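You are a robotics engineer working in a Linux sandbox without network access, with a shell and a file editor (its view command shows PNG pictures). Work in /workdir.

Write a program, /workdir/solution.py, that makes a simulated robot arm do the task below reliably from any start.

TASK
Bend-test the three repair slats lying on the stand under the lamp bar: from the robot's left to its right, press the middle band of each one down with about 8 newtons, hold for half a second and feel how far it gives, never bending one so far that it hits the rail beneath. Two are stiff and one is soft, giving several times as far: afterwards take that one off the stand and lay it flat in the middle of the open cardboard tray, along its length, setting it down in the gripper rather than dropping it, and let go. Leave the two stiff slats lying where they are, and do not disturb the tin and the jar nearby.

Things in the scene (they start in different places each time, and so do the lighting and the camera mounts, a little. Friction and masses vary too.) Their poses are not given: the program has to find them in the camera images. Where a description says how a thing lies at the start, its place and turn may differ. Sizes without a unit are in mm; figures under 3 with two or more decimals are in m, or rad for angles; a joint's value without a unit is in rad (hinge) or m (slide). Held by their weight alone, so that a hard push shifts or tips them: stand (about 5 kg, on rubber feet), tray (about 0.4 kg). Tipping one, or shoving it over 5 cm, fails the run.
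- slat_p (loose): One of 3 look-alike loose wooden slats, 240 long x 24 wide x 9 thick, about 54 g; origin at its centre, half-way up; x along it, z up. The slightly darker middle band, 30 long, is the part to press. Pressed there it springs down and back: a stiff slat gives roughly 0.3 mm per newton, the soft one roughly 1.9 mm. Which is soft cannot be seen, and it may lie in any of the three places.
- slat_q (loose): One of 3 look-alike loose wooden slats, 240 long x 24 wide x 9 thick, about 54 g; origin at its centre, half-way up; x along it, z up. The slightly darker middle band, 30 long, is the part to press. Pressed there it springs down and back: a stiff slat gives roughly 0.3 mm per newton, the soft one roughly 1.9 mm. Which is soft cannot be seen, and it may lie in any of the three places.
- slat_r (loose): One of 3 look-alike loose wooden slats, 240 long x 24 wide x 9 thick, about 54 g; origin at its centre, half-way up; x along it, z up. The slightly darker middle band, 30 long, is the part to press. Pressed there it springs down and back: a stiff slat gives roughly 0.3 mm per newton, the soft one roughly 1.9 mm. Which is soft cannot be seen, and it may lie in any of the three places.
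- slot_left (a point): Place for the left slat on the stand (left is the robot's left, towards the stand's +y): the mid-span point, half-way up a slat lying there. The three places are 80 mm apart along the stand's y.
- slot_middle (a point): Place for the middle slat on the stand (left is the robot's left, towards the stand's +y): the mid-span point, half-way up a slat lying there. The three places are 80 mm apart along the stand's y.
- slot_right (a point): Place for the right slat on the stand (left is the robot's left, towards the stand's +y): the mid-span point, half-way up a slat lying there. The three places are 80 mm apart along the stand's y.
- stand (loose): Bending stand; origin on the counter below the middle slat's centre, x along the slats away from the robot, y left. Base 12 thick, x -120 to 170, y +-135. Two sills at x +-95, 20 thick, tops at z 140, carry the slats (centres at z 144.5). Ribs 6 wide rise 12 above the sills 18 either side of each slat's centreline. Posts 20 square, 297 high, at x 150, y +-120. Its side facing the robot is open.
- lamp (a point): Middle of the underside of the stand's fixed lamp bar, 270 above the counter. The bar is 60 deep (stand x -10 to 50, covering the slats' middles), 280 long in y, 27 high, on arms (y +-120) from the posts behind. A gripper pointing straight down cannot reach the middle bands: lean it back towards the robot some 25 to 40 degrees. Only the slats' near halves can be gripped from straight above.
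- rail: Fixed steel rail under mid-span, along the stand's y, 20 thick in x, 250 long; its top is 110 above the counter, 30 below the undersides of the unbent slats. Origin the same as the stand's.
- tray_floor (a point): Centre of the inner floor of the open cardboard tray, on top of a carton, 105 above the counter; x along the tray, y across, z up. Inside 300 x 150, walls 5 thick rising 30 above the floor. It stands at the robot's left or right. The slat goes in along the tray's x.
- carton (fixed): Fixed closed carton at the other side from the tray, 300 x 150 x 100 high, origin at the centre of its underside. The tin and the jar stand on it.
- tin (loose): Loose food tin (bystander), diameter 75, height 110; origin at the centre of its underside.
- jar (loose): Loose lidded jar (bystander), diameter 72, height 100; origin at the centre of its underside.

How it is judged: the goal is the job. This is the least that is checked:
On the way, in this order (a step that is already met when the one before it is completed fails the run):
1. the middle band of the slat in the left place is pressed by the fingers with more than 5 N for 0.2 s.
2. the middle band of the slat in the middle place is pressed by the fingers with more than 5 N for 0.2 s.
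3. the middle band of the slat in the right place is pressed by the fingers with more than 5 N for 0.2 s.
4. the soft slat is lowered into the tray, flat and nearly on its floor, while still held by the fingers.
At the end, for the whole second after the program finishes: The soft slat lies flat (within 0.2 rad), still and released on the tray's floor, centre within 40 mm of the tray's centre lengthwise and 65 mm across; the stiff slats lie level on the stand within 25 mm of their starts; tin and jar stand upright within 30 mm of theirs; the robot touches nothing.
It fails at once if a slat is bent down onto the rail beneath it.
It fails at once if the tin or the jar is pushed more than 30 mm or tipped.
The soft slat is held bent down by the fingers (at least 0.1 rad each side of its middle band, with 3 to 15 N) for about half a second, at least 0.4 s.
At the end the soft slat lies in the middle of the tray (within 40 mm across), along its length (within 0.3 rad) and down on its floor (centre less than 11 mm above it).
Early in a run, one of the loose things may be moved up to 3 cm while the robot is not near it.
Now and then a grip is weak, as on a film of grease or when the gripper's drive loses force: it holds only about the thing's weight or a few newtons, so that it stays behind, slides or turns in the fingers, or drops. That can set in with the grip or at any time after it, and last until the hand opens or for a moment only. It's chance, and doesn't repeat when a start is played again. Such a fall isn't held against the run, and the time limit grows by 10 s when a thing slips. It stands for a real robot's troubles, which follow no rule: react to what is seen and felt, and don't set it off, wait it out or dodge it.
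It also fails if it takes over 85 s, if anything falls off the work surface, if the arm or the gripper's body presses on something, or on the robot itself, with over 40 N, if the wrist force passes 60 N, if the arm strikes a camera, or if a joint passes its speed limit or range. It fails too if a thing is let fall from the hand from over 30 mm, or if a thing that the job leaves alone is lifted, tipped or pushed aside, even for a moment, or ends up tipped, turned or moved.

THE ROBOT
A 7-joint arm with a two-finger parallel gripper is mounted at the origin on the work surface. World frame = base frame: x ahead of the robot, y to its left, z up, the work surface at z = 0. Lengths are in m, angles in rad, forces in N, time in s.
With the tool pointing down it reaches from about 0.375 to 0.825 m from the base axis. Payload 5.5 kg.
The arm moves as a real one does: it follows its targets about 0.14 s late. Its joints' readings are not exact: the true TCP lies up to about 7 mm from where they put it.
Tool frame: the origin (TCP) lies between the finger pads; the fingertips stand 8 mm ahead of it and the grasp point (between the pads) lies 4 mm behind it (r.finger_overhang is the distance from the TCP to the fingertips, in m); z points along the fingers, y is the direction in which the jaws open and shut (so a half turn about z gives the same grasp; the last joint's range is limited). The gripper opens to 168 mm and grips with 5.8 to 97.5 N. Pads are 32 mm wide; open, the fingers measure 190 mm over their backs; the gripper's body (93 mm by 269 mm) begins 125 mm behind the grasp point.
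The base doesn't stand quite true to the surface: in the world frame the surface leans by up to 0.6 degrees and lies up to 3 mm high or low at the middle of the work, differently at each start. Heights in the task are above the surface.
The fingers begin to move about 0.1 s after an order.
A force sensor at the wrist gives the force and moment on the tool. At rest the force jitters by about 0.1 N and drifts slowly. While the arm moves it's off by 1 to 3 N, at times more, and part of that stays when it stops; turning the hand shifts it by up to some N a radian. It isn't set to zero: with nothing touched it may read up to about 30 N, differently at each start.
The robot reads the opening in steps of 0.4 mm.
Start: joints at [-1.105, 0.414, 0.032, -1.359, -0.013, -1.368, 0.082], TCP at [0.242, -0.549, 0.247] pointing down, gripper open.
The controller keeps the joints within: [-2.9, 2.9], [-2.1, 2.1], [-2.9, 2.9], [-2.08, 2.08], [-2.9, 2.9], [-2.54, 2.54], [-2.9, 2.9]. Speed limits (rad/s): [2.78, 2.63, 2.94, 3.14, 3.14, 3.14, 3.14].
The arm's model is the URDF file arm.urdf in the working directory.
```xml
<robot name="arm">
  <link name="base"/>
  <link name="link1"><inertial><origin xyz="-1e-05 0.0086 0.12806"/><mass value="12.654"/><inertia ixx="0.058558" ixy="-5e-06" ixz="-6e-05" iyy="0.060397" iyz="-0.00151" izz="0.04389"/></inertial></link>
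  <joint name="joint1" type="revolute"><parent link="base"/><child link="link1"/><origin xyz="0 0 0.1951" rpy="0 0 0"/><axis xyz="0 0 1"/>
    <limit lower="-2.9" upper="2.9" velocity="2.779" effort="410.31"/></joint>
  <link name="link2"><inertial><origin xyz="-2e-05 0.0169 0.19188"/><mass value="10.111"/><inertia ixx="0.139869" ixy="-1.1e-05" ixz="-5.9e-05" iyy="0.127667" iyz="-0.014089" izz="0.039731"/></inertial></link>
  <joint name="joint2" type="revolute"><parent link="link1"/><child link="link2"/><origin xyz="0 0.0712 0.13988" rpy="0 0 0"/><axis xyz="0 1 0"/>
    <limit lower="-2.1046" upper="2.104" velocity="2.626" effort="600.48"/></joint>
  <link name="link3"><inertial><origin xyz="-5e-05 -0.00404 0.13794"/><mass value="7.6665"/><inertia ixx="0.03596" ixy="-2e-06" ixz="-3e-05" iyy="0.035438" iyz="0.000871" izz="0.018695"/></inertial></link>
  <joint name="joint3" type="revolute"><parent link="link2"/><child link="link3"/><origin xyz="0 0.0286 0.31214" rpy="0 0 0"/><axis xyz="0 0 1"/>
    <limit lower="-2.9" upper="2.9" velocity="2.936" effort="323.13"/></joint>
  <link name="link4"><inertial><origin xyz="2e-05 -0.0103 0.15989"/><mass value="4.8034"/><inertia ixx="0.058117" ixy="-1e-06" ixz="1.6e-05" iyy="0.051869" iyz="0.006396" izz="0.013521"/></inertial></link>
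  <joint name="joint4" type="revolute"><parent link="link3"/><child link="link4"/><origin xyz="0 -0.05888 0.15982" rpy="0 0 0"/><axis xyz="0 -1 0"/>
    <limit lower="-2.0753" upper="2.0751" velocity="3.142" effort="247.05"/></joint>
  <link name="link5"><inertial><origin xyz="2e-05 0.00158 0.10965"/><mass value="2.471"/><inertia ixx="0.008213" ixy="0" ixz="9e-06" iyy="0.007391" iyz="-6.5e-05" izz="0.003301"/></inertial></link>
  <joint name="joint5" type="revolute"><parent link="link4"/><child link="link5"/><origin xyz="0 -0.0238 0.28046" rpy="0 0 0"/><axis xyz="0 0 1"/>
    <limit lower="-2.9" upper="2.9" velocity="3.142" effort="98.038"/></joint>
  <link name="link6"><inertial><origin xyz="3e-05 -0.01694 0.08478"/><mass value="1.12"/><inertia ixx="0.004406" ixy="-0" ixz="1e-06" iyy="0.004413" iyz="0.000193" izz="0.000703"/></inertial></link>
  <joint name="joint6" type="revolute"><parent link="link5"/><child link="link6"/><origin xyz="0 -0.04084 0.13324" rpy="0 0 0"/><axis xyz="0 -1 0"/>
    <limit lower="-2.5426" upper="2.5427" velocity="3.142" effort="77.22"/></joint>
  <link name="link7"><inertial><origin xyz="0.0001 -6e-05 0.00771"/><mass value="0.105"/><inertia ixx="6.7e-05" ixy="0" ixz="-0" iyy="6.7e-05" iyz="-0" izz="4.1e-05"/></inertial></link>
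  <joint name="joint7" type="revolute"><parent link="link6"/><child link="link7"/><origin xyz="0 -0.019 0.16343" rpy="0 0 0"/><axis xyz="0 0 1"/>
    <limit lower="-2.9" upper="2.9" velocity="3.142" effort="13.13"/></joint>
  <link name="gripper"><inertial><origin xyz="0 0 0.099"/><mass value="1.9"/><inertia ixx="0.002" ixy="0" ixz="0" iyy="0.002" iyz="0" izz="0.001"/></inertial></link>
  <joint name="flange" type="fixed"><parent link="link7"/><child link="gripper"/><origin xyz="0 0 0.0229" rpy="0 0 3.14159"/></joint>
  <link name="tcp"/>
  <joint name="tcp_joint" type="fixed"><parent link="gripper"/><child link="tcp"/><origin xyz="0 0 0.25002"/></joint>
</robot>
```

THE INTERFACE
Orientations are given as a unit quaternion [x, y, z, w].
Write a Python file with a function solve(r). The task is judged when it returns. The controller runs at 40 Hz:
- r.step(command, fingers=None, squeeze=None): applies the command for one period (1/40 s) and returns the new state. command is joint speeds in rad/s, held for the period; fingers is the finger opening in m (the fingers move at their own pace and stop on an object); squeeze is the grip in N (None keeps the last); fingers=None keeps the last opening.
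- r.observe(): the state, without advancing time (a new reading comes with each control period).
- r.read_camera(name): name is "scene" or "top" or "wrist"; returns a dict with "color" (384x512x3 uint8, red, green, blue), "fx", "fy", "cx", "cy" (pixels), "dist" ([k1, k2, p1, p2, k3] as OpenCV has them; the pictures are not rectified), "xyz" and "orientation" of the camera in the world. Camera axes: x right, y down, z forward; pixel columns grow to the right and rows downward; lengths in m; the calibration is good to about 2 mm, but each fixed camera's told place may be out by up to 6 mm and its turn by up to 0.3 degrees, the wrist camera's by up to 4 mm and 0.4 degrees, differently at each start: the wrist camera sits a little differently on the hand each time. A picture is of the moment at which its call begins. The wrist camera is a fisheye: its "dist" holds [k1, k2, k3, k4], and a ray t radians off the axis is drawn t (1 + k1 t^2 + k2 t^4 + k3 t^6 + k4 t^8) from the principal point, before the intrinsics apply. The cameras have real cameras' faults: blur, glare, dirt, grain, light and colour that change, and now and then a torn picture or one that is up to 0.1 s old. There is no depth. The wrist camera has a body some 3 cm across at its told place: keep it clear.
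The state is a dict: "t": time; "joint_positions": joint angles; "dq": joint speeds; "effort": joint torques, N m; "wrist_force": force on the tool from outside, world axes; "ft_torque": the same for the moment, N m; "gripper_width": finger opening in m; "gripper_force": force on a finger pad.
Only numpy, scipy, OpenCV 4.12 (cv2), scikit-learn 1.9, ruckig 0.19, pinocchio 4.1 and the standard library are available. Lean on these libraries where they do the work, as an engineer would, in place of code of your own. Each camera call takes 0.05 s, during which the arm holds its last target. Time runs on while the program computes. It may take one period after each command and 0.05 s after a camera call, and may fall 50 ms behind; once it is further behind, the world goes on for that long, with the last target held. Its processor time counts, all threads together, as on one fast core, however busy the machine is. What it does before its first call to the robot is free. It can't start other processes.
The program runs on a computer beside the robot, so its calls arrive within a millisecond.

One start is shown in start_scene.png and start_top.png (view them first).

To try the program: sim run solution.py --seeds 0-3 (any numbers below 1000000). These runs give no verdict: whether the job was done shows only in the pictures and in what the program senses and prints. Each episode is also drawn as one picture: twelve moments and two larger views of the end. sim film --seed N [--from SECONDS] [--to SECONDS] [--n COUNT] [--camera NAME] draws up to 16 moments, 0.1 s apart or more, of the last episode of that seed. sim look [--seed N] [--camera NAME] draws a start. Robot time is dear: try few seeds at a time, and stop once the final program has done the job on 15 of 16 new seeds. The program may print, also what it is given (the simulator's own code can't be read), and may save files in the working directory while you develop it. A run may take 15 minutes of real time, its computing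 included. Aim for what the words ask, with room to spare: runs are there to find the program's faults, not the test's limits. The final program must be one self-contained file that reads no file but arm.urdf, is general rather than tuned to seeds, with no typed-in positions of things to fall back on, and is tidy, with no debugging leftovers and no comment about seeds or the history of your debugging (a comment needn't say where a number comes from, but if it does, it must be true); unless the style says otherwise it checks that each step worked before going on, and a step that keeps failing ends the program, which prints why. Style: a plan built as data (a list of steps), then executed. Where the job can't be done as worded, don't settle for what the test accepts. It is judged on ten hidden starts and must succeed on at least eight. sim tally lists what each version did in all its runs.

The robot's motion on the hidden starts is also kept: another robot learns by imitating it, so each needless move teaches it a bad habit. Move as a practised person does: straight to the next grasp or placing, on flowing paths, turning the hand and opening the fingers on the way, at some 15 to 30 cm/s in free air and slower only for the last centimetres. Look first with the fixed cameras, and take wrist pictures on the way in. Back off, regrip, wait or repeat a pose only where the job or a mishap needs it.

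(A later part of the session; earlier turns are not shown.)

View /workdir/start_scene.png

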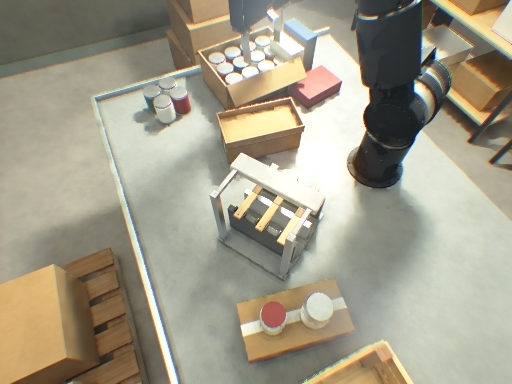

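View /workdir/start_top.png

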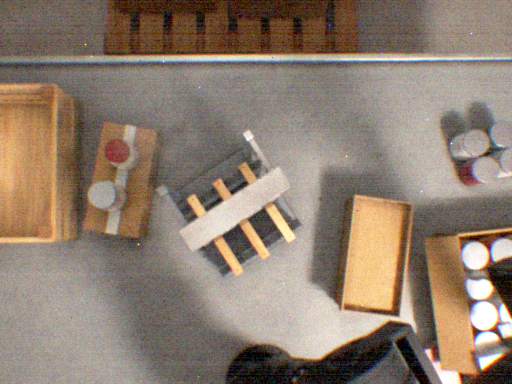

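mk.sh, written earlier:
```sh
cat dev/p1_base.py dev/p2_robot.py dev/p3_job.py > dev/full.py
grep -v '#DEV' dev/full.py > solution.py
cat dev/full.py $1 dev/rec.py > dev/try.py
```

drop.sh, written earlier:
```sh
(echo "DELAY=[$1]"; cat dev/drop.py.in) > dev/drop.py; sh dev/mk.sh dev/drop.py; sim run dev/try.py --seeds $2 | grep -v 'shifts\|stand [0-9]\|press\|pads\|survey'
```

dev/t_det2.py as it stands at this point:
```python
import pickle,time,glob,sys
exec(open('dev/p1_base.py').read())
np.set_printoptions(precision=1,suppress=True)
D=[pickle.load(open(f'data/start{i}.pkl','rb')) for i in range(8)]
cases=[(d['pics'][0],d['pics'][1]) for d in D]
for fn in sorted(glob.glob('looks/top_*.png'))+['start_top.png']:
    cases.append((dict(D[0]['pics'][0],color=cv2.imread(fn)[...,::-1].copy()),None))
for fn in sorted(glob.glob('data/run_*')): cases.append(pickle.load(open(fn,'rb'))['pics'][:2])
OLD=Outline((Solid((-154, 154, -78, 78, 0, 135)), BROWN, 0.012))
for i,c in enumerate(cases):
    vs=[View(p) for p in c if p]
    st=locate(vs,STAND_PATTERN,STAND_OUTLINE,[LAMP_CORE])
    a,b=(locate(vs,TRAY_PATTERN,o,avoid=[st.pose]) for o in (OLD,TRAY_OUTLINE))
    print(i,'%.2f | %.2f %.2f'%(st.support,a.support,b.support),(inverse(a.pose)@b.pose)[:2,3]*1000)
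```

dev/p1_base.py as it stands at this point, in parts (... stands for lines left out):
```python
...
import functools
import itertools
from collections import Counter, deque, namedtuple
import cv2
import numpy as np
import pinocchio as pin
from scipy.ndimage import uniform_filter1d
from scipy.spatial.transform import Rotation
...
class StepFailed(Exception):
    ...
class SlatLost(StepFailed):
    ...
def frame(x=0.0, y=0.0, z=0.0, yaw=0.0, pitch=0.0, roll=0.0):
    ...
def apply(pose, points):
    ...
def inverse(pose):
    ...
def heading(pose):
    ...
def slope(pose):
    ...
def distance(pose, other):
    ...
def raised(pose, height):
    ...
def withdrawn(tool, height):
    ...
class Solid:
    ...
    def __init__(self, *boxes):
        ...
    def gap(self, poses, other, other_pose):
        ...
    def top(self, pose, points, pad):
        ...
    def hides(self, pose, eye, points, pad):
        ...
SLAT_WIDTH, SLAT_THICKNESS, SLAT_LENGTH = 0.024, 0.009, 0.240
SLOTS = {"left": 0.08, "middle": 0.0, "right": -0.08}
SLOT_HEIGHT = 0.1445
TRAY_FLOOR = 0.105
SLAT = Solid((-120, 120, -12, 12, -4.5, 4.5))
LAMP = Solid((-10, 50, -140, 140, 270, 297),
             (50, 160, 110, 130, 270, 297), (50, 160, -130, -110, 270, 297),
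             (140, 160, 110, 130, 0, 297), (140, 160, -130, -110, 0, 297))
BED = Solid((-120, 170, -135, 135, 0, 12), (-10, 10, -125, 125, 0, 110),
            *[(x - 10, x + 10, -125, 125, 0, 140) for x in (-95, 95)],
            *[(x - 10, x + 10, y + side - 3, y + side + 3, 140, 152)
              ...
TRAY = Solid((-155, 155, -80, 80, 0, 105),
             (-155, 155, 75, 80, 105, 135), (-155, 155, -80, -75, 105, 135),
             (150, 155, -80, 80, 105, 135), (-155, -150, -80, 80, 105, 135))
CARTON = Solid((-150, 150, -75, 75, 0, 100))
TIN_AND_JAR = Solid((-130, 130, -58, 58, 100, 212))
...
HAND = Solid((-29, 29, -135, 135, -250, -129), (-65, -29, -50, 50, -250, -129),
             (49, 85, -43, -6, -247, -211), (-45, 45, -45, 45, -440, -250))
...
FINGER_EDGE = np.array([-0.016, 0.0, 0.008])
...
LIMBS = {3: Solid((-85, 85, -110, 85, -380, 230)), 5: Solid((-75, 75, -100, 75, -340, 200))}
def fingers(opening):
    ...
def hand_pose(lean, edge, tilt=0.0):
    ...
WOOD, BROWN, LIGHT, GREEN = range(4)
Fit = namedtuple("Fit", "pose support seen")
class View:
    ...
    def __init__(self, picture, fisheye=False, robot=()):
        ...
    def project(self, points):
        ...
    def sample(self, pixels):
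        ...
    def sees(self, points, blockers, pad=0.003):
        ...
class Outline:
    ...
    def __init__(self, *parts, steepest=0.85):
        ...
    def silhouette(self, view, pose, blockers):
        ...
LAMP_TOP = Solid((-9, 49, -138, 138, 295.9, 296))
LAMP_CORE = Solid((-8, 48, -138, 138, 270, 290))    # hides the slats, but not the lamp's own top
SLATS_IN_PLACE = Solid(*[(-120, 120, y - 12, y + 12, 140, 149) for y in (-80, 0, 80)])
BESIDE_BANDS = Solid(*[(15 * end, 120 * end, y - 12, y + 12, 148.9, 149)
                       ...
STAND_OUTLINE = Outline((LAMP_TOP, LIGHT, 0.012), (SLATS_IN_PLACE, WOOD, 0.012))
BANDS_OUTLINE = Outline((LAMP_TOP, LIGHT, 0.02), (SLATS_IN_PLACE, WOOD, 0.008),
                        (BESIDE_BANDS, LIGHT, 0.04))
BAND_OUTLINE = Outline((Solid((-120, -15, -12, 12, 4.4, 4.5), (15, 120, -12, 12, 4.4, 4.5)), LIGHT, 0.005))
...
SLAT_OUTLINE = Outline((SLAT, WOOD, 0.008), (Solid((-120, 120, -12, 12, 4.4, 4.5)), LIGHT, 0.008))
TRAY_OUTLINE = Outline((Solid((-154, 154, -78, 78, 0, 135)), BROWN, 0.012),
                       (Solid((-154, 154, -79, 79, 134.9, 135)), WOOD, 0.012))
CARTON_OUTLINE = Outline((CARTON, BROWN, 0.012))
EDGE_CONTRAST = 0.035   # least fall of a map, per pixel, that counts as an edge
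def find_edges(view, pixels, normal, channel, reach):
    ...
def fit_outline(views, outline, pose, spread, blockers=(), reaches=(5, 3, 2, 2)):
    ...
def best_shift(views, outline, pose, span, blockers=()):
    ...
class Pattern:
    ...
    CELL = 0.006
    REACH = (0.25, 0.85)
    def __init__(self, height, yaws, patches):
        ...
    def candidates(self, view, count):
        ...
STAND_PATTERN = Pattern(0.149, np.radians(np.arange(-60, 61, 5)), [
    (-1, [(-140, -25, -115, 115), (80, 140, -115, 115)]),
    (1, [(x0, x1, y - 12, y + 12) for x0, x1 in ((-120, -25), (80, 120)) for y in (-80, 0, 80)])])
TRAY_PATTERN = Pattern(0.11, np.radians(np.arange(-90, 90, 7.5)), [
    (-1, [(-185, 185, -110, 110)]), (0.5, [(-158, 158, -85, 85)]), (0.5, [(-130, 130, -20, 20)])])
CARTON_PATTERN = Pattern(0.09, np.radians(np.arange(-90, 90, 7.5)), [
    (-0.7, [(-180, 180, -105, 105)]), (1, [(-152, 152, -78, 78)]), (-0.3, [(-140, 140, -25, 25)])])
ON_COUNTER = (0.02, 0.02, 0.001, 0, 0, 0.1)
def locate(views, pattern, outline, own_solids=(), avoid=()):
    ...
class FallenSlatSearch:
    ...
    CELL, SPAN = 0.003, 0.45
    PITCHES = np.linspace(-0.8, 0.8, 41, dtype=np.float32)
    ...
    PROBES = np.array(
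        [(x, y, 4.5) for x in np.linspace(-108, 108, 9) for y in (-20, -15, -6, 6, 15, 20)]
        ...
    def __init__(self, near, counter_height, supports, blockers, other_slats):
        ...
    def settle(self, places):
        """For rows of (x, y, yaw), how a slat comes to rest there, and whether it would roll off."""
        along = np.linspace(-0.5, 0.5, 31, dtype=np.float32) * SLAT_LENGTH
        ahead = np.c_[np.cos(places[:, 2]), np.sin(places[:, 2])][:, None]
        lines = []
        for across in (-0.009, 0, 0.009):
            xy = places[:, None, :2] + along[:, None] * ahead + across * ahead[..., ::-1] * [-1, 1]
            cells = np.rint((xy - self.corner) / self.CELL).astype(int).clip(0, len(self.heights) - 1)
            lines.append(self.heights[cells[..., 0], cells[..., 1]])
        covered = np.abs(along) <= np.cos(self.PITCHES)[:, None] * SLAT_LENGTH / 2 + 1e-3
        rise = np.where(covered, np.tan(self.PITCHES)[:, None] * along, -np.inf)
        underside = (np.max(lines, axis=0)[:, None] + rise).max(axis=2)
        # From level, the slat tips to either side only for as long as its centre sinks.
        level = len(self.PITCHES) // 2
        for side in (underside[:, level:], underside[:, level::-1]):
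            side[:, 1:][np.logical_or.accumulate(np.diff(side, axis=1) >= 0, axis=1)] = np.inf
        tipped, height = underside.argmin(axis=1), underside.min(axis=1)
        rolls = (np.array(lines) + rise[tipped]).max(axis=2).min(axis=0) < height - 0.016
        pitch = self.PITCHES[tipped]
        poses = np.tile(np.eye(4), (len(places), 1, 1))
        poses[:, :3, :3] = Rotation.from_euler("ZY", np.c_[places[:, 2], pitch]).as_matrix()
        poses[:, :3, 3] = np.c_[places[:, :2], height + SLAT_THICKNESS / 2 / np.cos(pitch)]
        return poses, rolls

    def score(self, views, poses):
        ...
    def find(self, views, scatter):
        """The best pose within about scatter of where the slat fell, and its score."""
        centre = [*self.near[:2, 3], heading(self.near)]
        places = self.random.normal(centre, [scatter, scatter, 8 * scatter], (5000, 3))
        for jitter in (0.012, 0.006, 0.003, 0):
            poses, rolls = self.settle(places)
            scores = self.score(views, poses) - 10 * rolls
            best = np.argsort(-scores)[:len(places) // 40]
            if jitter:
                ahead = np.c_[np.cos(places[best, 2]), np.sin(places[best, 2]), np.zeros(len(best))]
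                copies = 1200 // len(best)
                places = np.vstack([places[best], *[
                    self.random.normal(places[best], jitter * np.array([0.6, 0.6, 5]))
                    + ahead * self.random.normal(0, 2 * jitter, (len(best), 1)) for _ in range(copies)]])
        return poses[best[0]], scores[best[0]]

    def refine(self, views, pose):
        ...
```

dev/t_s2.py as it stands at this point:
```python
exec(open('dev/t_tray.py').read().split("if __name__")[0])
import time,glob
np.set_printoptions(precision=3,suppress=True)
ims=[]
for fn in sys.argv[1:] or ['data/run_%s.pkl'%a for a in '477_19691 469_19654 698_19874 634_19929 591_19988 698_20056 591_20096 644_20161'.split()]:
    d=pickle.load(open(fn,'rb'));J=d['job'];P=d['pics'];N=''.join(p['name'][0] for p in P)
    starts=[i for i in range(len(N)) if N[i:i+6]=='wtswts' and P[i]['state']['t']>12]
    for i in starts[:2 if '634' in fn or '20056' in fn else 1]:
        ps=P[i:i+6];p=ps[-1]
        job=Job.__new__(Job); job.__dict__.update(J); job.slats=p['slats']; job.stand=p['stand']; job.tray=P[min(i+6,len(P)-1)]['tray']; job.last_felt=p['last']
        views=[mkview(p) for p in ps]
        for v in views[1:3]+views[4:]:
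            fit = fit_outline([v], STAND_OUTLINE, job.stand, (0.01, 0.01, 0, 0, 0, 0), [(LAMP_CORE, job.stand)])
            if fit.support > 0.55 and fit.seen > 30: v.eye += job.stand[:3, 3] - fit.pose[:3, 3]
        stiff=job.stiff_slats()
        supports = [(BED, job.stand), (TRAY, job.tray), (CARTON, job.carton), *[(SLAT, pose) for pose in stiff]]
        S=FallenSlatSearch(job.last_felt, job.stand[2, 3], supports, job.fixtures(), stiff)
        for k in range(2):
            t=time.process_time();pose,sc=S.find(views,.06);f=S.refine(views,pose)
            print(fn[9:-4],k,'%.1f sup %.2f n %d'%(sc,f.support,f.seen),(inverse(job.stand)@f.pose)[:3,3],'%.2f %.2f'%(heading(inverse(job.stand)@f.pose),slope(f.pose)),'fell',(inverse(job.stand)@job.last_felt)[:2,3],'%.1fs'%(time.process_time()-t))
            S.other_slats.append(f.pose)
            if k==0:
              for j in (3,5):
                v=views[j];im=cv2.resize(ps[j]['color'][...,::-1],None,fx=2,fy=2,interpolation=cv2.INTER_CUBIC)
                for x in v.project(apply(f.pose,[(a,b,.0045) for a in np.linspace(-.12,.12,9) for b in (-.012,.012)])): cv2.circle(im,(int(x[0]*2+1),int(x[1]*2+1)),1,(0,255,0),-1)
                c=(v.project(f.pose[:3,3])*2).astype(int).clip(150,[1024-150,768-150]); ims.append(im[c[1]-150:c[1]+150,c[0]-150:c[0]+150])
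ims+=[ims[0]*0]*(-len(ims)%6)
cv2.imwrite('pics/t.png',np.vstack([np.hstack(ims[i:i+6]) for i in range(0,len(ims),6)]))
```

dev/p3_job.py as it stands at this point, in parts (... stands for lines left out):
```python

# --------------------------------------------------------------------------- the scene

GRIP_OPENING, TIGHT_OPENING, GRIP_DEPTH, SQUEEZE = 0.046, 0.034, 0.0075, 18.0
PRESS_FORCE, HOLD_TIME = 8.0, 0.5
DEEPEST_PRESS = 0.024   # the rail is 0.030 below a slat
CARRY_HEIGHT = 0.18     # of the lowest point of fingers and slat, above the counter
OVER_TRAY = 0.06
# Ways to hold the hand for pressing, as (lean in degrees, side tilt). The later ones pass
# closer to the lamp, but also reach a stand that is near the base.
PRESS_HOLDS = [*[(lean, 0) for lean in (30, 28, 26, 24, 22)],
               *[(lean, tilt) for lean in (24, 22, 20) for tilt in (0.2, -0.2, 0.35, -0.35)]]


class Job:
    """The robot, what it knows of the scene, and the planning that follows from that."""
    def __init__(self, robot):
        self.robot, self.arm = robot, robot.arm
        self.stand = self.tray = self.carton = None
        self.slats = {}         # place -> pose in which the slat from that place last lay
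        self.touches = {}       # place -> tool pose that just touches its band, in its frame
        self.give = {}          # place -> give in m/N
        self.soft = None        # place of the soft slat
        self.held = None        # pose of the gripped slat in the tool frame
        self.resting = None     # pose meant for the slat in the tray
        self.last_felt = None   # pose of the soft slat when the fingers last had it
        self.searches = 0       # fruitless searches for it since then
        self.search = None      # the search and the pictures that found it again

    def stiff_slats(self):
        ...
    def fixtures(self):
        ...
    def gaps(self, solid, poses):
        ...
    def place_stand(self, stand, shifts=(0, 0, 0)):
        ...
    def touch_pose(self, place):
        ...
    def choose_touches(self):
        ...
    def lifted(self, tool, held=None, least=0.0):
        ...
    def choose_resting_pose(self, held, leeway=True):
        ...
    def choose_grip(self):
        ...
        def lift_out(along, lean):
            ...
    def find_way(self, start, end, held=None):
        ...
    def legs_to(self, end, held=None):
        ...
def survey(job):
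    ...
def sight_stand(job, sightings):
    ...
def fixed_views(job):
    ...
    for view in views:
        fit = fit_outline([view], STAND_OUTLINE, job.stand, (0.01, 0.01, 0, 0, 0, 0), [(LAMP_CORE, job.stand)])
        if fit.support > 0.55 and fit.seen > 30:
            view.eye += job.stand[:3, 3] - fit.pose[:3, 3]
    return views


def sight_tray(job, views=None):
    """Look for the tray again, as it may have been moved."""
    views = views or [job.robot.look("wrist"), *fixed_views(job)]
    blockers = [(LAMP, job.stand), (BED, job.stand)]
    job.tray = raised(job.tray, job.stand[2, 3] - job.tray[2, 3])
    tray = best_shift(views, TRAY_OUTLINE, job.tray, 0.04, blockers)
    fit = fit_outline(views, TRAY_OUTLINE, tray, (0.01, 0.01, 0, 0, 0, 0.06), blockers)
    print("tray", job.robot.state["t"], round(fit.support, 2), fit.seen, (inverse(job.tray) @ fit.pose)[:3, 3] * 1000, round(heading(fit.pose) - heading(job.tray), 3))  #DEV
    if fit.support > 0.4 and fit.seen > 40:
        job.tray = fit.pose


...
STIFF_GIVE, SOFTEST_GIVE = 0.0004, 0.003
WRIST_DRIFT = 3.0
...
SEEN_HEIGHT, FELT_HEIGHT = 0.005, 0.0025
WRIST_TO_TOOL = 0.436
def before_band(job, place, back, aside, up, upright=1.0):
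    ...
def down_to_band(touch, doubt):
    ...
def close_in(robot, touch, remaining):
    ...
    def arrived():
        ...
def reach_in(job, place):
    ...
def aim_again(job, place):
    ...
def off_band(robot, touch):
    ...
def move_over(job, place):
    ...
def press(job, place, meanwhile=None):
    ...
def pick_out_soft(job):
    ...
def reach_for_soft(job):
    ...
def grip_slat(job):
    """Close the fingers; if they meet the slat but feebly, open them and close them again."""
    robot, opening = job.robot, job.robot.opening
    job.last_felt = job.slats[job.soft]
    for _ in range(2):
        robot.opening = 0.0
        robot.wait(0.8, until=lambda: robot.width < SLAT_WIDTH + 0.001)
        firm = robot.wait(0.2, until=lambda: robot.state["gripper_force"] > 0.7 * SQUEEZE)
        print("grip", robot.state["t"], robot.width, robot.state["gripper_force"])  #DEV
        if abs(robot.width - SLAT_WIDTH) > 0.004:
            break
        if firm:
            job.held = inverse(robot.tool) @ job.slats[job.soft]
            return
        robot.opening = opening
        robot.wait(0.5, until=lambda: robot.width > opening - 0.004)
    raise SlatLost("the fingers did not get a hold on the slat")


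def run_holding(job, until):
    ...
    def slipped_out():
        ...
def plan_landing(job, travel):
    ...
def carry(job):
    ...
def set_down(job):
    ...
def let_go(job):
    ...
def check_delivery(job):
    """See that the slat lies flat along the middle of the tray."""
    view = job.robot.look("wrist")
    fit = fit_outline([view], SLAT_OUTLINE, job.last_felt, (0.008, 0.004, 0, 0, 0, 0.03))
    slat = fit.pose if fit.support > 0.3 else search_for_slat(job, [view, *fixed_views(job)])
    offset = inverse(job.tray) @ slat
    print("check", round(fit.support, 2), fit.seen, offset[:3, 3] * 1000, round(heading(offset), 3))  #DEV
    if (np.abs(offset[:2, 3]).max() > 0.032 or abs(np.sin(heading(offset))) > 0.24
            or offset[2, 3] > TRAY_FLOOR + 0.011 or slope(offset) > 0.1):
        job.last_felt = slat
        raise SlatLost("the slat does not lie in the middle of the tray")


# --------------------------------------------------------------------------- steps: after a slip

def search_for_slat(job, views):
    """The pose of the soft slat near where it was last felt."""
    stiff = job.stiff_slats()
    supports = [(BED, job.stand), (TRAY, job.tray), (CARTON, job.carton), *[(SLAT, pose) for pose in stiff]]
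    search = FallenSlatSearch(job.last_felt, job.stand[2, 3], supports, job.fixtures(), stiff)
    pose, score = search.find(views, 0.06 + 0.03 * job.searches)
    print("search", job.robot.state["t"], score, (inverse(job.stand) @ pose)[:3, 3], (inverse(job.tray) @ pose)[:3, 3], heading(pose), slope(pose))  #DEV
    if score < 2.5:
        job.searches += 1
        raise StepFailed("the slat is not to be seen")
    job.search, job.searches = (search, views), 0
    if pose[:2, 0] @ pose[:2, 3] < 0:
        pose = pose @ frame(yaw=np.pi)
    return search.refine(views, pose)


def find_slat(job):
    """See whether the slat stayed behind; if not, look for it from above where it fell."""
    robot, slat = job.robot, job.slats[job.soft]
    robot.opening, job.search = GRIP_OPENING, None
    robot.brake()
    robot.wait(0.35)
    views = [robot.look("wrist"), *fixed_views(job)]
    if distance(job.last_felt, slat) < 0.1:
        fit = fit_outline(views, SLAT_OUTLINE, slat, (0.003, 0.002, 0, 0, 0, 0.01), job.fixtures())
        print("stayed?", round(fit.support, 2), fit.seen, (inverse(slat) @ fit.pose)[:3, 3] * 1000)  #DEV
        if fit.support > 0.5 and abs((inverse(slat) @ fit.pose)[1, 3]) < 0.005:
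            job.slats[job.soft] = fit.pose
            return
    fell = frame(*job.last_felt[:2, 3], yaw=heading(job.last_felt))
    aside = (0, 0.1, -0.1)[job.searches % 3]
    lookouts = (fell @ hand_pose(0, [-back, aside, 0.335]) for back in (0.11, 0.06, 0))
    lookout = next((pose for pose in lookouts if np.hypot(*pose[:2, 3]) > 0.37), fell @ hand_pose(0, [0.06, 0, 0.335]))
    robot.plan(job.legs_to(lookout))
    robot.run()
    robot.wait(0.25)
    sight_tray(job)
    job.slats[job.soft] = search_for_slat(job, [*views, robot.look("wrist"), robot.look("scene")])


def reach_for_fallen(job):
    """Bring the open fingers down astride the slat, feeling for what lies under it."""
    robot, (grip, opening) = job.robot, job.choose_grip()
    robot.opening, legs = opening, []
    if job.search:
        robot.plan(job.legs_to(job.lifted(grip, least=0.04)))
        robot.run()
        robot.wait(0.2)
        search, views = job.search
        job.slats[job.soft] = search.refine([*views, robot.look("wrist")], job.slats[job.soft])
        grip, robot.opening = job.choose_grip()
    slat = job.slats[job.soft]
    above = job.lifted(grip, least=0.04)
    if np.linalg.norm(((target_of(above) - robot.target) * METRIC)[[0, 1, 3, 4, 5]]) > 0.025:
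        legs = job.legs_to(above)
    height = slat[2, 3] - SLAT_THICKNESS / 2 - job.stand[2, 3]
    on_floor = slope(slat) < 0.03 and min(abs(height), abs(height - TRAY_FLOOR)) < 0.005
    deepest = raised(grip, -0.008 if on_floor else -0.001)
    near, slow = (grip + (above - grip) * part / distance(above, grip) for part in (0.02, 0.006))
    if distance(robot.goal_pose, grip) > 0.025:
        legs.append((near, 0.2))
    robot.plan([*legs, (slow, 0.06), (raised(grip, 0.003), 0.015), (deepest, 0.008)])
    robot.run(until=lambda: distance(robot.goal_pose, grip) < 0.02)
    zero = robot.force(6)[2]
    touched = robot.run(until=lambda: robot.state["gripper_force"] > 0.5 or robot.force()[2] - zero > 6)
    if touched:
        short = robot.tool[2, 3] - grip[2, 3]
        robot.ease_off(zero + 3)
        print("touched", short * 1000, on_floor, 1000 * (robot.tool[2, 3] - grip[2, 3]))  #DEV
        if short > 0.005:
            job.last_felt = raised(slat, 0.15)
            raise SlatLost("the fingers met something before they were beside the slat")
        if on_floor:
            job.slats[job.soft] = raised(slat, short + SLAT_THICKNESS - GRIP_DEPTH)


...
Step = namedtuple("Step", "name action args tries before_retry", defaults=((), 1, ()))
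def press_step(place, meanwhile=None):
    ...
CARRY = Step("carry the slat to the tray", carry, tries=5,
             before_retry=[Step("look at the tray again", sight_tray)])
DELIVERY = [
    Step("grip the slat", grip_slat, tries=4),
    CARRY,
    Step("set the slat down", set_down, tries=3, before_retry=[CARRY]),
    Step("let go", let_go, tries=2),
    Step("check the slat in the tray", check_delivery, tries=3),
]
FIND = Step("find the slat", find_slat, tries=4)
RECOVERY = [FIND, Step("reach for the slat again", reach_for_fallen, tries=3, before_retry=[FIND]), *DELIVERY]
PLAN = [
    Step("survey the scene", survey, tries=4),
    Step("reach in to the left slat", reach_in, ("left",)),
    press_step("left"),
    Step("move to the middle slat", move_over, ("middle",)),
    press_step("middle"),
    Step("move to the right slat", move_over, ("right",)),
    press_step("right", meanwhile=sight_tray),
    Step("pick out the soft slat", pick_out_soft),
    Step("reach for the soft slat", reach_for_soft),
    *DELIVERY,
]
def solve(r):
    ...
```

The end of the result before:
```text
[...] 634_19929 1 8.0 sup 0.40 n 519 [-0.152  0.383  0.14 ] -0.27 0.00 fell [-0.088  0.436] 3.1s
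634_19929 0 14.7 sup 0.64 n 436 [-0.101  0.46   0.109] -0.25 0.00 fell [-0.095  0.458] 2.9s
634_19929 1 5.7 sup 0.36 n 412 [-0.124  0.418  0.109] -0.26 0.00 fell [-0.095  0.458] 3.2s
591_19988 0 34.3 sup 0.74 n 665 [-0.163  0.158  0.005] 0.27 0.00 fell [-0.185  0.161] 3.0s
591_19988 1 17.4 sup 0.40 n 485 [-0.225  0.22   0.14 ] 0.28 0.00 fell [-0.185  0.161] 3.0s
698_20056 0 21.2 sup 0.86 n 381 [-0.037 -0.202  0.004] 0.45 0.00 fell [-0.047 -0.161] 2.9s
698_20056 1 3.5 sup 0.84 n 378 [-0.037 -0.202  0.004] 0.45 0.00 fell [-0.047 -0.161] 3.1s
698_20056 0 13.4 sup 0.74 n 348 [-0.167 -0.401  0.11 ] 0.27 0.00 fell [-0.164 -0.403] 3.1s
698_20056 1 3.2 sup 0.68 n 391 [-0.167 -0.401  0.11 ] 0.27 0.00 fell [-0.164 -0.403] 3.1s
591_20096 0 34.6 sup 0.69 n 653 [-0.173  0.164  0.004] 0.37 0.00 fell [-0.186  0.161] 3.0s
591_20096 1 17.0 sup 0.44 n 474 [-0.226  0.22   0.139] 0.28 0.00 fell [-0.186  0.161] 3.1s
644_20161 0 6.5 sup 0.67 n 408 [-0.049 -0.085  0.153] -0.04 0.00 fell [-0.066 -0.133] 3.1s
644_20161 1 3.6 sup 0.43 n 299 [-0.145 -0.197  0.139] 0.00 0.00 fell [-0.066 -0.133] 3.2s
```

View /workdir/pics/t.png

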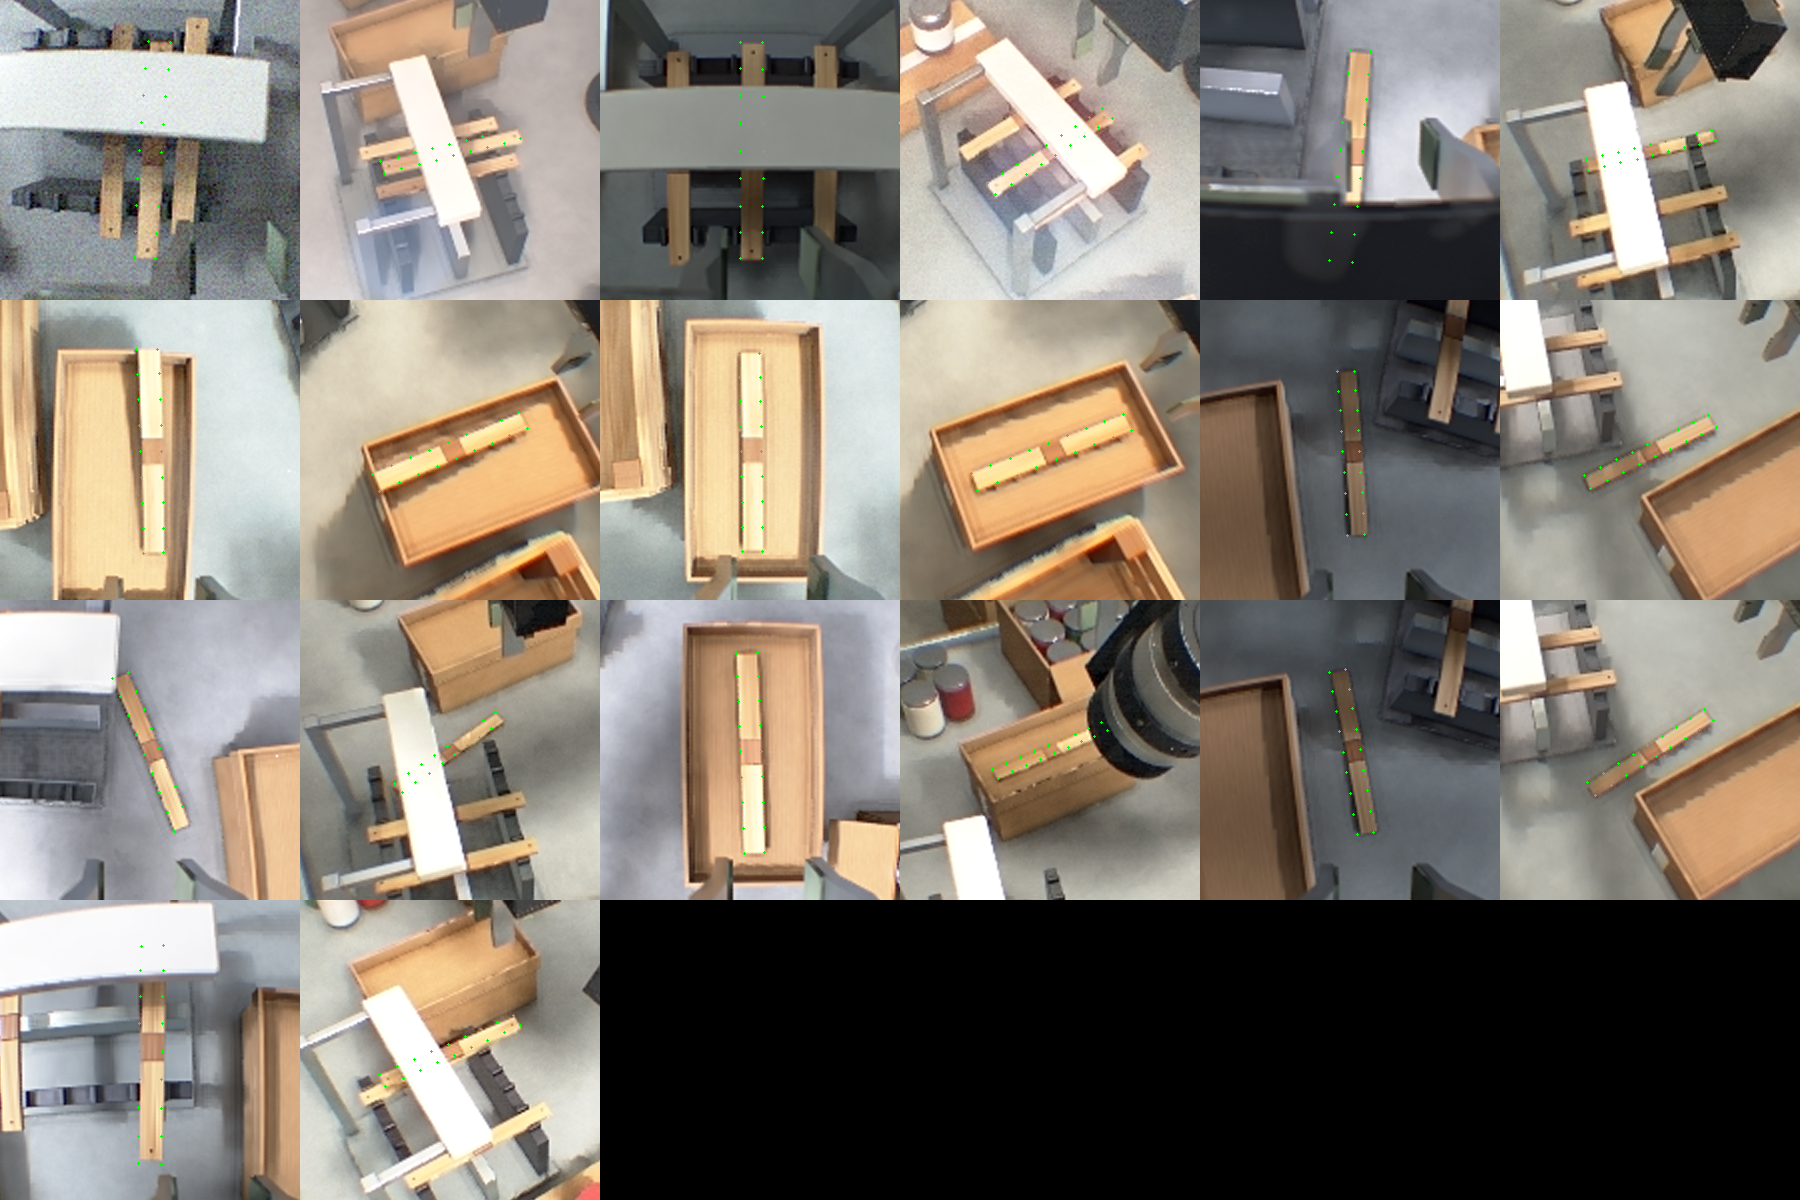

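```bash
cd /workdir && python3 - <<'E'
s=open('dev/p1_base.py').read()
s=s.replace("        rolls = (np.array(lines) + rise[tipped]).max(axis=2).min(axis=0) < height - 0.016\n        pitch = self.PITCHES[tipped]\n","")
s=s.replace("        tipped, height = underside.argmin(axis=1), underside.min(axis=1)\n","        pitch, height = self.PITCHES[underside.argmin(axis=1)], underside.min(axis=1)\n")
s=s.replace("        covered = np.abs(along)","        _, middle, highest = np.sort(lines, axis=0)\n        on_ridge = (highest - middle > 0.02).mean(axis=1) > 0.3\n        covered = np.abs(along)")
s=s.replace("np.max(lines, axis=0)[:, None]","highest[:, None]").replace("return poses, rolls","return poses, on_ridge")
s=s.replace('''            poses, rolls = self.settle(places)
            scores = self.score(views, poses) - 10 * rolls
''','''            poses, on_ridge = self.settle(places)
            scores = np.where(on_ridge, -np.inf, self.score(views, poses))
''').replace("how a slat comes to rest there, and whether it would roll off.","how a slat comes to rest, and whether that is along a thin ridge.")
open('dev/p1_base.py','w').write(s)
E
sh dev/mk.sh; sed -i "s/if N\[i:i+6\]=='wtswts' and/if N[i:i+8]=='wtswtsws' and/" dev/t_s2.py;  sed 's/        stiff=job.stiff_slats()/        stiff=job.stiff_slats(); views=views[:3]*2/; s/S.find(views,/S.find(views[:3],/' dev/t_s2.py > dev/t_s3.py; (OMP_NUM_THREADS=1 python3 dev/t_s3.py > /tmp/o3 &  OMP_NUM_THREADS=1 python3 dev/t_s2.py; wait); cat /tmp/o3
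```

```text
477_19691 0 17.5 sup 0.86 n 320 [-0.03  -0.044  0.145] -0.00 0.00 fell [-0.029 -0.115] 3.1s
477_19691 1 4.5 sup 0.34 n 185 [-0.005 -0.246  0.083] 0.24 0.76 fell [-0.029 -0.115] 3.1s
469_19654 0 15.0 sup 0.88 n 206 [-0.001 -0.002  0.144] -0.01 0.00 fell [-0.012  0.003] 3.0s
469_19654 1 2.5 sup 0.90 n 214 [-0.001 -0.002  0.144] -0.00 0.00 fell [-0.012  0.003] 3.1s
698_19874 0 22.2 sup 0.83 n 404 [-0.033 -0.192  0.004] 0.02 0.00 fell [-0.051 -0.165] 3.1s
698_19874 1 4.8 sup 0.83 n 398 [-0.033 -0.192  0.004] 0.02 0.00 fell [-0.051 -0.165] 3.1s
634_19929 0 24.3 sup 0.57 n 610 [-0.074  0.417  0.125] -0.20 0.12 fell [-0.088  0.436] 3.1s
634_19929 1 7.6 sup 0.28 n 424 [-0.087  0.367  0.046] -0.19 0.40 fell [-0.088  0.436] 3.2s
634_19929 0 14.7 sup 0.64 n 436 [-0.101  0.46   0.109] -0.25 0.00 fell [-0.095  0.458] 3.2s
634_19929 1 5.8 sup 0.35 n 412 [-0.124  0.418  0.109] -0.26 0.00 fell [-0.095  0.458] 3.1s
591_19988 0 34.3 sup 0.74 n 665 [-0.163  0.158  0.005] 0.27 0.00 fell [-0.185  0.161] 3.1s
591_19988 1 5.4 sup 0.74 n 664 [-0.163  0.158  0.005] 0.27 0.00 fell [-0.185  0.161] 3.2s
698_20056 0 21.2 sup 0.86 n 381 [-0.037 -0.202  0.004] 0.45 0.00 fell [-0.047 -0.161] 3.2s
698_20056 1 3.9 sup 0.89 n 405 [-0.003 -0.002  0.142] 0.00 0.01 fell [-0.047 -0.161] 3.2s
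698_20056 0 13.4 sup 0.75 n 348 [-0.167 -0.401  0.11 ] 0.27 0.00 fell [-0.164 -0.403] 3.2s
698_20056 1 3.2 sup 0.68 n 389 [-0.167 -0.401  0.11 ] 0.27 0.00 fell [-0.164 -0.403] 3.3s
591_20096 0 34.6 sup 0.68 n 653 [-0.173  0.164  0.004] 0.37 0.00 fell [-0.186  0.161] 3.2s
591_20096 1 4.9 sup 0.42 n 438 [-0.224  0.213  0.139] 0.34 0.00 fell [-0.186  0.161] 3.2s
644_20161 0 6.5 sup 0.69 n 406 [-0.049 -0.085  0.153] -0.04 0.00 fell [-0.066 -0.133] 3.1s
644_20161 1 2.7 sup 0.68 n 403 [-0.049 -0.085  0.153] -0.04 0.00 fell [-0.066 -0.133] 3.2s
477_19691 0 10.3 sup 0.82 n 370 [-0.031 -0.043  0.145] -0.02 0.00 fell [-0.029 -0.115] 1.7s
477_19691 1 5.1 sup 0.44 n 196 [-0.01  -0.249  0.086] 0.28 0.75 fell [-0.029 -0.115] 1.6s
469_19654 0 6.2 sup 0.92 n 154 [ 0.    -0.001  0.144] -0.02 0.00 fell [-0.012  0.003] 1.6s
469_19654 1 1.2 sup 0.81 n 114 [-0.008  0.082  0.152] -0.03 0.00 fell [-0.012  0.003] 1.6s
698_19874 0 11.4 sup 0.82 n 398 [-0.032 -0.191  0.004] 0.01 0.00 fell [-0.051 -0.165] 1.6s
698_19874 1 2.4 sup 0.82 n 398 [-0.032 -0.191  0.004] 0.01 0.00 fell [-0.051 -0.165] 1.7s
634_19929 0 9.9 sup 0.60 n 486 [-0.073  0.417  0.125] -0.20 0.12 fell [-0.088  0.436] 1.6s
634_19929 1 3.9 sup 0.50 n 530 [-0.074  0.415  0.137] -0.15 0.01 fell [-0.088  0.436] 1.5s
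634_19929 0 5.1 sup 0.62 n 308 [-0.1    0.461  0.109] -0.25 0.00 fell [-0.095  0.458] 1.6s
634_19929 1 5.0 sup 0.22 n 298 [-0.092  0.413  0.109] -0.27 0.00 fell [-0.095  0.458] 1.6s
591_19988 0 14.9 sup 0.83 n 568 [-0.164  0.158  0.005] 0.26 0.00 fell [-0.185  0.161] 1.6s
591_19988 1 2.6 sup 0.30 n 164 [-0.239  0.208  0.091] 0.34 0.79 fell [-0.185  0.161] 1.6s
698_20056 0 10.0 sup 0.84 n 354 [-0.037 -0.201  0.004] 0.45 0.00 fell [-0.047 -0.161] 1.6s
698_20056 1 2.2 sup 0.28 n 72 [-0.132 -0.287  0.069] 0.08 0.55 fell [-0.047 -0.161] 1.7s
698_20056 0 4.9 sup 0.83 n 318 [-0.167 -0.401  0.11 ] 0.27 0.00 fell [-0.164 -0.403] 1.6s
698_20056 1 2.5 sup 0.22 n 484 [-0.153 -0.363  0.133] 0.24 0.12 fell [-0.164 -0.403] 1.6s
591_20096 0 15.4 sup 0.80 n 556 [-0.173  0.164  0.004] 0.37 0.00 fell [-0.186  0.161] 1.6s
591_20096 1 2.2 sup 0.23 n 122 [-0.255  0.193  0.085] 0.46 0.76 fell [-0.186  0.161] 1.7s
644_20161 0 3.3 sup 0.32 n 138 [-0.146 -0.232  0.133] 0.37 0.20 fell [-0.066 -0.133] 1.6s
644_20161 1 2.3 sup 0.68 n 450 [-0.05  -0.084  0.153] -0.06 0.00 fell [-0.066 -0.133] 1.6s
```

```bash
cd /workdir && python3 - <<'E'
s=open('dev/p3_job.py').read()
s=s.replace('''        self.searches = 0       # fruitless searches for it since then
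        self.search = None      # the search and the pictures that found it again
''','''        self.looks = []         # sets of pictures taken to find it since then
        self.search = None      # the search that found it in them
''')
s=s.replace('''    robot, opening = job.robot, job.robot.opening
    job.last_felt = job.slats[job.soft]
''','''    robot, opening = job.robot, job.robot.opening
''')
s=s.replace('''def sight_tray(job, views=None):''','''def all_views(job):
    return [job.robot.look("wrist"), *fixed_views(job)]


def sight_tray(job, views=None):''')
s=s.replace('''    views = views or [job.robot.look("wrist"), *fixed_views(job)]
    blockers = [(LAMP, job.stand), (BED, job.stand)]
''','''    views, blockers = views or all_views(job), [(LAMP, job.stand), (BED, job.stand)]
''')
s=s.replace('''        job.last_felt = slat
        raise SlatLost("the slat does not lie''','''        job.slats[job.soft] = slat
        raise SlatLost("the slat does not lie''')
a=s.index("def search_for_slat");b=s.index("    slat = job.slats[job.soft]\n    above =")
s=s[:a]+'''def search_for_slat(job, views):
    """The pose of the soft slat near where it was last felt."""
    stiff = job.stiff_slats()
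    supports = [(BED, job.stand), (TRAY, job.tray), (CARTON, job.carton), *[(SLAT, pose) for pose in stiff]]
    job.search = FallenSlatSearch(job.last_felt, job.stand[2, 3], supports, job.fixtures(), stiff)
    pose, score = job.search.find(views, scatter=0.04 + 0.02 * len(job.looks))
    if pose[:2, 0] @ pose[:2, 3] < 0:
        pose = pose @ frame(yaw=np.pi)
    fit = job.search.refine(views, pose)
    print("search", job.robot.state["t"], score, fit.support, (inverse(job.stand) @ pose)[:3, 3], (inverse(job.tray) @ pose)[:3, 3], heading(pose), slope(pose))  #DEV
    if score < 4 or fit.support < 0.5:
        raise StepFailed("the slat is not to be seen")
    return fit.pose


def find_slat(job):
    """See whether the slat stayed where it last lay; if not, search around where it fell."""
    robot, slat = job.robot, job.slats[job.soft]
    robot.opening, job.search = GRIP_OPENING, None
    robot.wait(0.35)
    job.looks.append(all_views(job))
    views = sum(job.looks[-2:], [])
    fit = fit_outline(views, SLAT_OUTLINE, slat, (0.003, 0.002, 0, 0, 0, 0.01), job.fixtures())
    print("stayed?", round(fit.support, 2), fit.seen, (inverse(slat) @ fit.pose)[:3, 3] * 1000)  #DEV
    if fit.support > 0.55 and fit.seen > 30 and distance(slat, fit.pose) < 0.006:
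        job.slats[job.soft] = fit.pose
    else:
        sight_tray(job, job.looks[-1])
        job.slats[job.soft] = search_for_slat(job, views)


def rise_to_lookout(job):
    """Take the wrist camera high over where the slat fell, to a new spot each time."""
    fell = frame(*job.last_felt[:2, 3], yaw=heading(job.last_felt))
    aside = (-0.1, 0, 0.1)[len(job.looks) % 3]
    for back in (0.11, 0.06, 0, -0.06):
        lookout = fell @ hand_pose(0, [-back, aside, LOOKOUT_HEIGHT])
        if np.hypot(*lookout[:2, 3]) > NEAREST_REACH:
            break
    job.robot.plan(job.legs_to(lookout))
    job.robot.run()


def hover_over_slat(job):
    """Bring the hand over a slat that had to be searched for, and take a closer look at it."""
    robot, views = job.robot, job.looks[-1]
    job.looks = []
    if job.search:
        grip, robot.opening = job.choose_grip()
        robot.plan(job.legs_to(job.lifted(grip, least=0.04)))
        robot.run()
        robot.wait(LAG_STEPS * PERIOD)
        job.slats[job.soft] = job.search.refine([*views, robot.look("wrist")], job.slats[job.soft]).pose


def reach_for_fallen(job):
    """Bring the open fingers down astride the slat, feeling for what lies under it."""
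    robot, legs = job.robot, []
    grip, robot.opening = job.choose_grip()
'''+s[b:]
s=s.replace("            job.last_felt = raised(slat, 0.15)\n","")
s=s.replace("OVER_TRAY = 0.06\n","OVER_TRAY = 0.06\nLOOKOUT_HEIGHT, NEAREST_REACH = 0.335, 0.375\n")
s=s.replace('''FIND = Step("find the slat", find_slat, tries=4)
RECOVERY = [FIND, Step("reach for the slat again", reach_for_fallen, tries=3, before_retry=[FIND]), *DELIVERY]
''','''LOOKOUT = Step("rise to look for the slat", rise_to_lookout, tries=2)
FIND = Step("find the slat", find_slat, tries=5, before_retry=[LOOKOUT])
HOVER = Step("move over the slat", hover_over_slat, tries=3, before_retry=[LOOKOUT, FIND])
RECOVERY = [
    FIND,
    HOVER,
    Step("reach for the slat again", reach_for_fallen, tries=3, before_retry=[LOOKOUT, FIND, HOVER]),
    *DELIVERY,
]
''')
open('dev/p3_job.py','w').write(s)
E
sh dev/drop.sh 0.7 13; sh dev/drop.sh 0.35,0.9 14;  sh dev/drop.sh 0.6,1.3 15; sh dev/drop.sh 1.0,0.2 16
```

```text
seed 13: ran (28.66 s, 4.31 s of it while the program computed)
  peaks (forces smoothed over 0.04 s; joint_speed as a share of its limit): {'wrist_N': 9.25, 'joint_speed': 0.43}
  printed:
    tray 10.875 0.76 163 [ -8.896 -18.433   0.   ] -0.055
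    give in mm/N: left 0.46, middle 2.78, right 0.45
    grip 12.7 0.023374 18.022033274173737
    DROP 13.4
    14.0 s, carry the slat to the tray: the slat slipped out of the fingers
    stayed? 0.06 235 [0.169 3.46  0.   ]
    tray 14.325 0.87 199 [-0.158 -9.698  0.   ] 0.054
    search 14.325 2.6189762949943542 0.35 [-0.14  -0.231  0.132] [-0.011  0.052  0.132] 0.43233302658975103 0.15999999642372115
    16.0 s, find the slat: the slat is not to be seen
    stayed? 0.04 383 [ 0.407 -0.297  0.   ]
    tray 17.6333 0.66 266 [ 0.478 -3.623  0.   ] 0.002
    search 17.6333 6.547624945640564 0.6567901234567901 [-0.05  -0.084  0.154] [0.076 0.204 0.154] 0.03891651397190151 0.0
    grip 23.4833 0.023751 17.9857603620826
    tray 24.7333 0.59 78 [-0.194  5.179  0.   ] 0.006
    down 26.3333 -0.8330052307420621
    check 0.76 71 [  3.946  -4.898 108.665] -0.007
    Done: the middle slat was the soft one and lies in the tray.
    data/run_644_20429.pkl [30. -0.] [ 0.644  0.019 -0.003] 0.10046627605119497
seed 13 drawn, picture: /workdir/pics/film_30_13.png
1 run
seed 14: ran (26.86 s, 1.71 s of it while the program computed)
  peaks (forces smoothed over 0.04 s; joint_speed as a share of its limit): {'wrist_N': 23.81, 'joint_speed': 0.46}
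  printed:
    tray 10.025 0.75 109 [18.933 -7.844  0.   ] -0.006
    give in mm/N: left 0.46, middle 0.45, right 2.73
    grip 11.675 0.023374 18.017872273921967
    DROP 12.025
    12.6 s, carry the slat to the tray: the slat slipped out of the fingers
    stayed? 0.65 221 [-0.301 -1.501  0.   ]
    grip 15.225 0.023374 18.01318258512765
    DROP 16.125
    16.7 s, carry the slat to the tray: the slat slipped out of the fingers
    stayed? 0.11 251 [ 1.103 -0.448  0.   ]
    tray 17.025 0.54 195 [ 2.511 -0.189  0.   ] 0.003
    search 17.025 9.062493205070496 0.6617100371747212 [-0.119 -0.192  0.139] [0.116 0.056 0.139] -0.05513086102618341 0.0
    grip 21.4833 0.023374 18.012444376945496
    tray 22.5333 0.75 57 [-37.18  -11.205   0.   ] -0.007
    down 24.5333 -0.2922340639962412
    check 0.79 62 [ -3.169  -0.215 109.197] -0.002
    Done: the right slat was the soft one and lies in the tray.
    data/run_660_20468.pkl [30.  0.] [ 0.66  -0.074 -0.001] -0.25129434087690167
seed 14 drawn, picture: /workdir/pics/film_31_14.png
1 run
seed 15: ran (35.8 s, 4.05 s of it while the program computed)
  peaks (forces smoothed over 0.04 s; joint_speed as a share of its limit): {'wrist_N': 8.63, 'joint_speed': 0.44}
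  printed:
    tray 10.4167 0.6 210 [14.507 15.527  0.   ] 0.025
    give in mm/N: left 2.77, middle 0.46, right 0.46
    grip 12.6667 0.023374 18.023259573046744
    DROP 13.2667
    13.8 s, carry the slat to the tray: the slat slipped out of the fingers
    stayed? 0.06 119 [-0.054 -0.049  0.   ]
    tray 14.1667 0.66 237 [-0.913 -1.396  0.   ] -0.008
    search 14.1667 2.3940311670303345 0.7074829931972789 [-0.016  0.011  0.156] [0.019 0.281 0.156] 0.18424873766144018 0.0
    15.7 s, find the slat: the slat is not to be seen
    stayed? 0.04 228 [-0.125  0.893  0.   ]
    tray 17.375 0.63 366 [ 8.075 -1.08   0.   ] -0.014
    search 17.375 5.205588698387146 0.749185667752443 [-0.013  0.012  0.156] [0.011 0.283 0.156] 0.17510094749636249 0.0
    grip 23.1 0.023751 17.797049964920006
    DROP 24.425
    tray 24.525 0.8 80 [ 2.028 -9.21   0.   ] -0.007
    24.9 s, set the slat down: the slat slipped out of the fingers
    stayed? 0.66 100 [ 4.739 -1.094  0.   ]
    grip 28.675 0.000377 0.0
    28.7 s, grip the slat: the fingers did not get a hold on the slat
    stayed? 0.57 61 [ 3.439 -0.615  0.   ]
    grip 30.575 0.000377 0.0
    30.6 s, grip the slat: the fingers did not get a hold on the slat
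    stayed? 0.67 66 [ 2.274 -0.142  0.   ]
    grip 32.475 0.000377 0.0
    32.5 s, grip the slat: the fingers did not get a hold on the slat
    stayed? 0.68 60 [1.572 0.136 0.   ]
    grip 34.475 0.000377 0.0
    34.5 s, grip the slat: the fingers did not get a hold on the slat
    Giving up: could not grip the slat.
    data/run_587_20520.pkl [30.  0.] [ 0.587  0.001 -0.005] 0.1587557724100771
seed 15 drawn, picture: /workdir/pics/film_32_15.png
1 run
seed 16: ran (39.42 s, 8.47 s of it while the program computed)
  peaks (forces smoothed over 0.04 s; joint_speed as a share of its limit): {'wrist_N': 10.28, 'joint_speed': 0.53}
  printed:
    tray 10.1417 0.52 214 [-0.398  9.682  0.   ] -0.071
    give in mm/N: left 0.46, middle 0.45, right 2.67
    grip 11.7917 0.023374 18.020460605621338
    DROP 12.7917
    13.3 s, carry the slat to the tray: the slat slipped out of the fingers
    stayed? 0.09 206 [ 5.653 -0.149  0.   ]
    tray 13.6917 0.6 189 [ -0.81  -20.623   0.   ] 0.085
    search 13.6917 5.998941898345947 0.5784313725490197 [-0.073 -0.219  0.012] [0.105 0.129 0.012] 0.32238484758882346 0.039999999105929974
    grip 18.8917 0.023751 17.96725496649742
    DROP 19.0917
    19.6 s, carry the slat to the tray: the slat slipped out of the fingers
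    stayed? 0.41 164 [-0.751  2.288  0.   ]
    tray 19.9667 0.49 140 [ 0.349 -0.628  0.   ] -0.029
    search 19.9667 2.141958236694336 0.3674698795180723 [-0.08  -0.221  0.004] [0.094 0.134 0.004] 0.2727030599378344 0.0
    21.4 s, find the slat: the slat is not to be seen
    stayed? 0.48 410 [-1.14   1.966 -0.   ]
    tray 23.3167 0.43 204 [-0.482 -3.557  0.   ] 0.019
    search 23.3167 6.700932025909424 0.4900990099009901 [-0.076 -0.221  0.012] [0.1   0.133 0.012] 0.341899381399898 0.039999999105935526
    26.4 s, find the slat: the slat is not to be seen
    stayed? 0.5 467 [-1.82   1.001 -0.   ]
    tray 27.6417 0.33 241 [ 0.518 14.121  0.   ] -0.019
    search 27.6417 7.271440625190735 0.5053763440860215 [-0.077 -0.222  0.012] [0.099 0.134 0.012] 0.34025824786453523 0.0399999991059383
    grip 34.1667 0.023751 17.955414075404406
    tray 36.0417 0.66 82 [-0.377  7.67   0.   ] -0.008
    down 37.0917 3.816496327100544
    check 0.59 86 [  0.997  -7.431 113.316] 0.006
    Done: the right slat was the soft one and lies in the tray.
    data/run_621_20581.pkl [30. -0.] [ 0.621 -0.024  0.001] -0.44009327505820606
seed 16 drawn, picture: /workdir/pics/film_33_16.png
1 run
```

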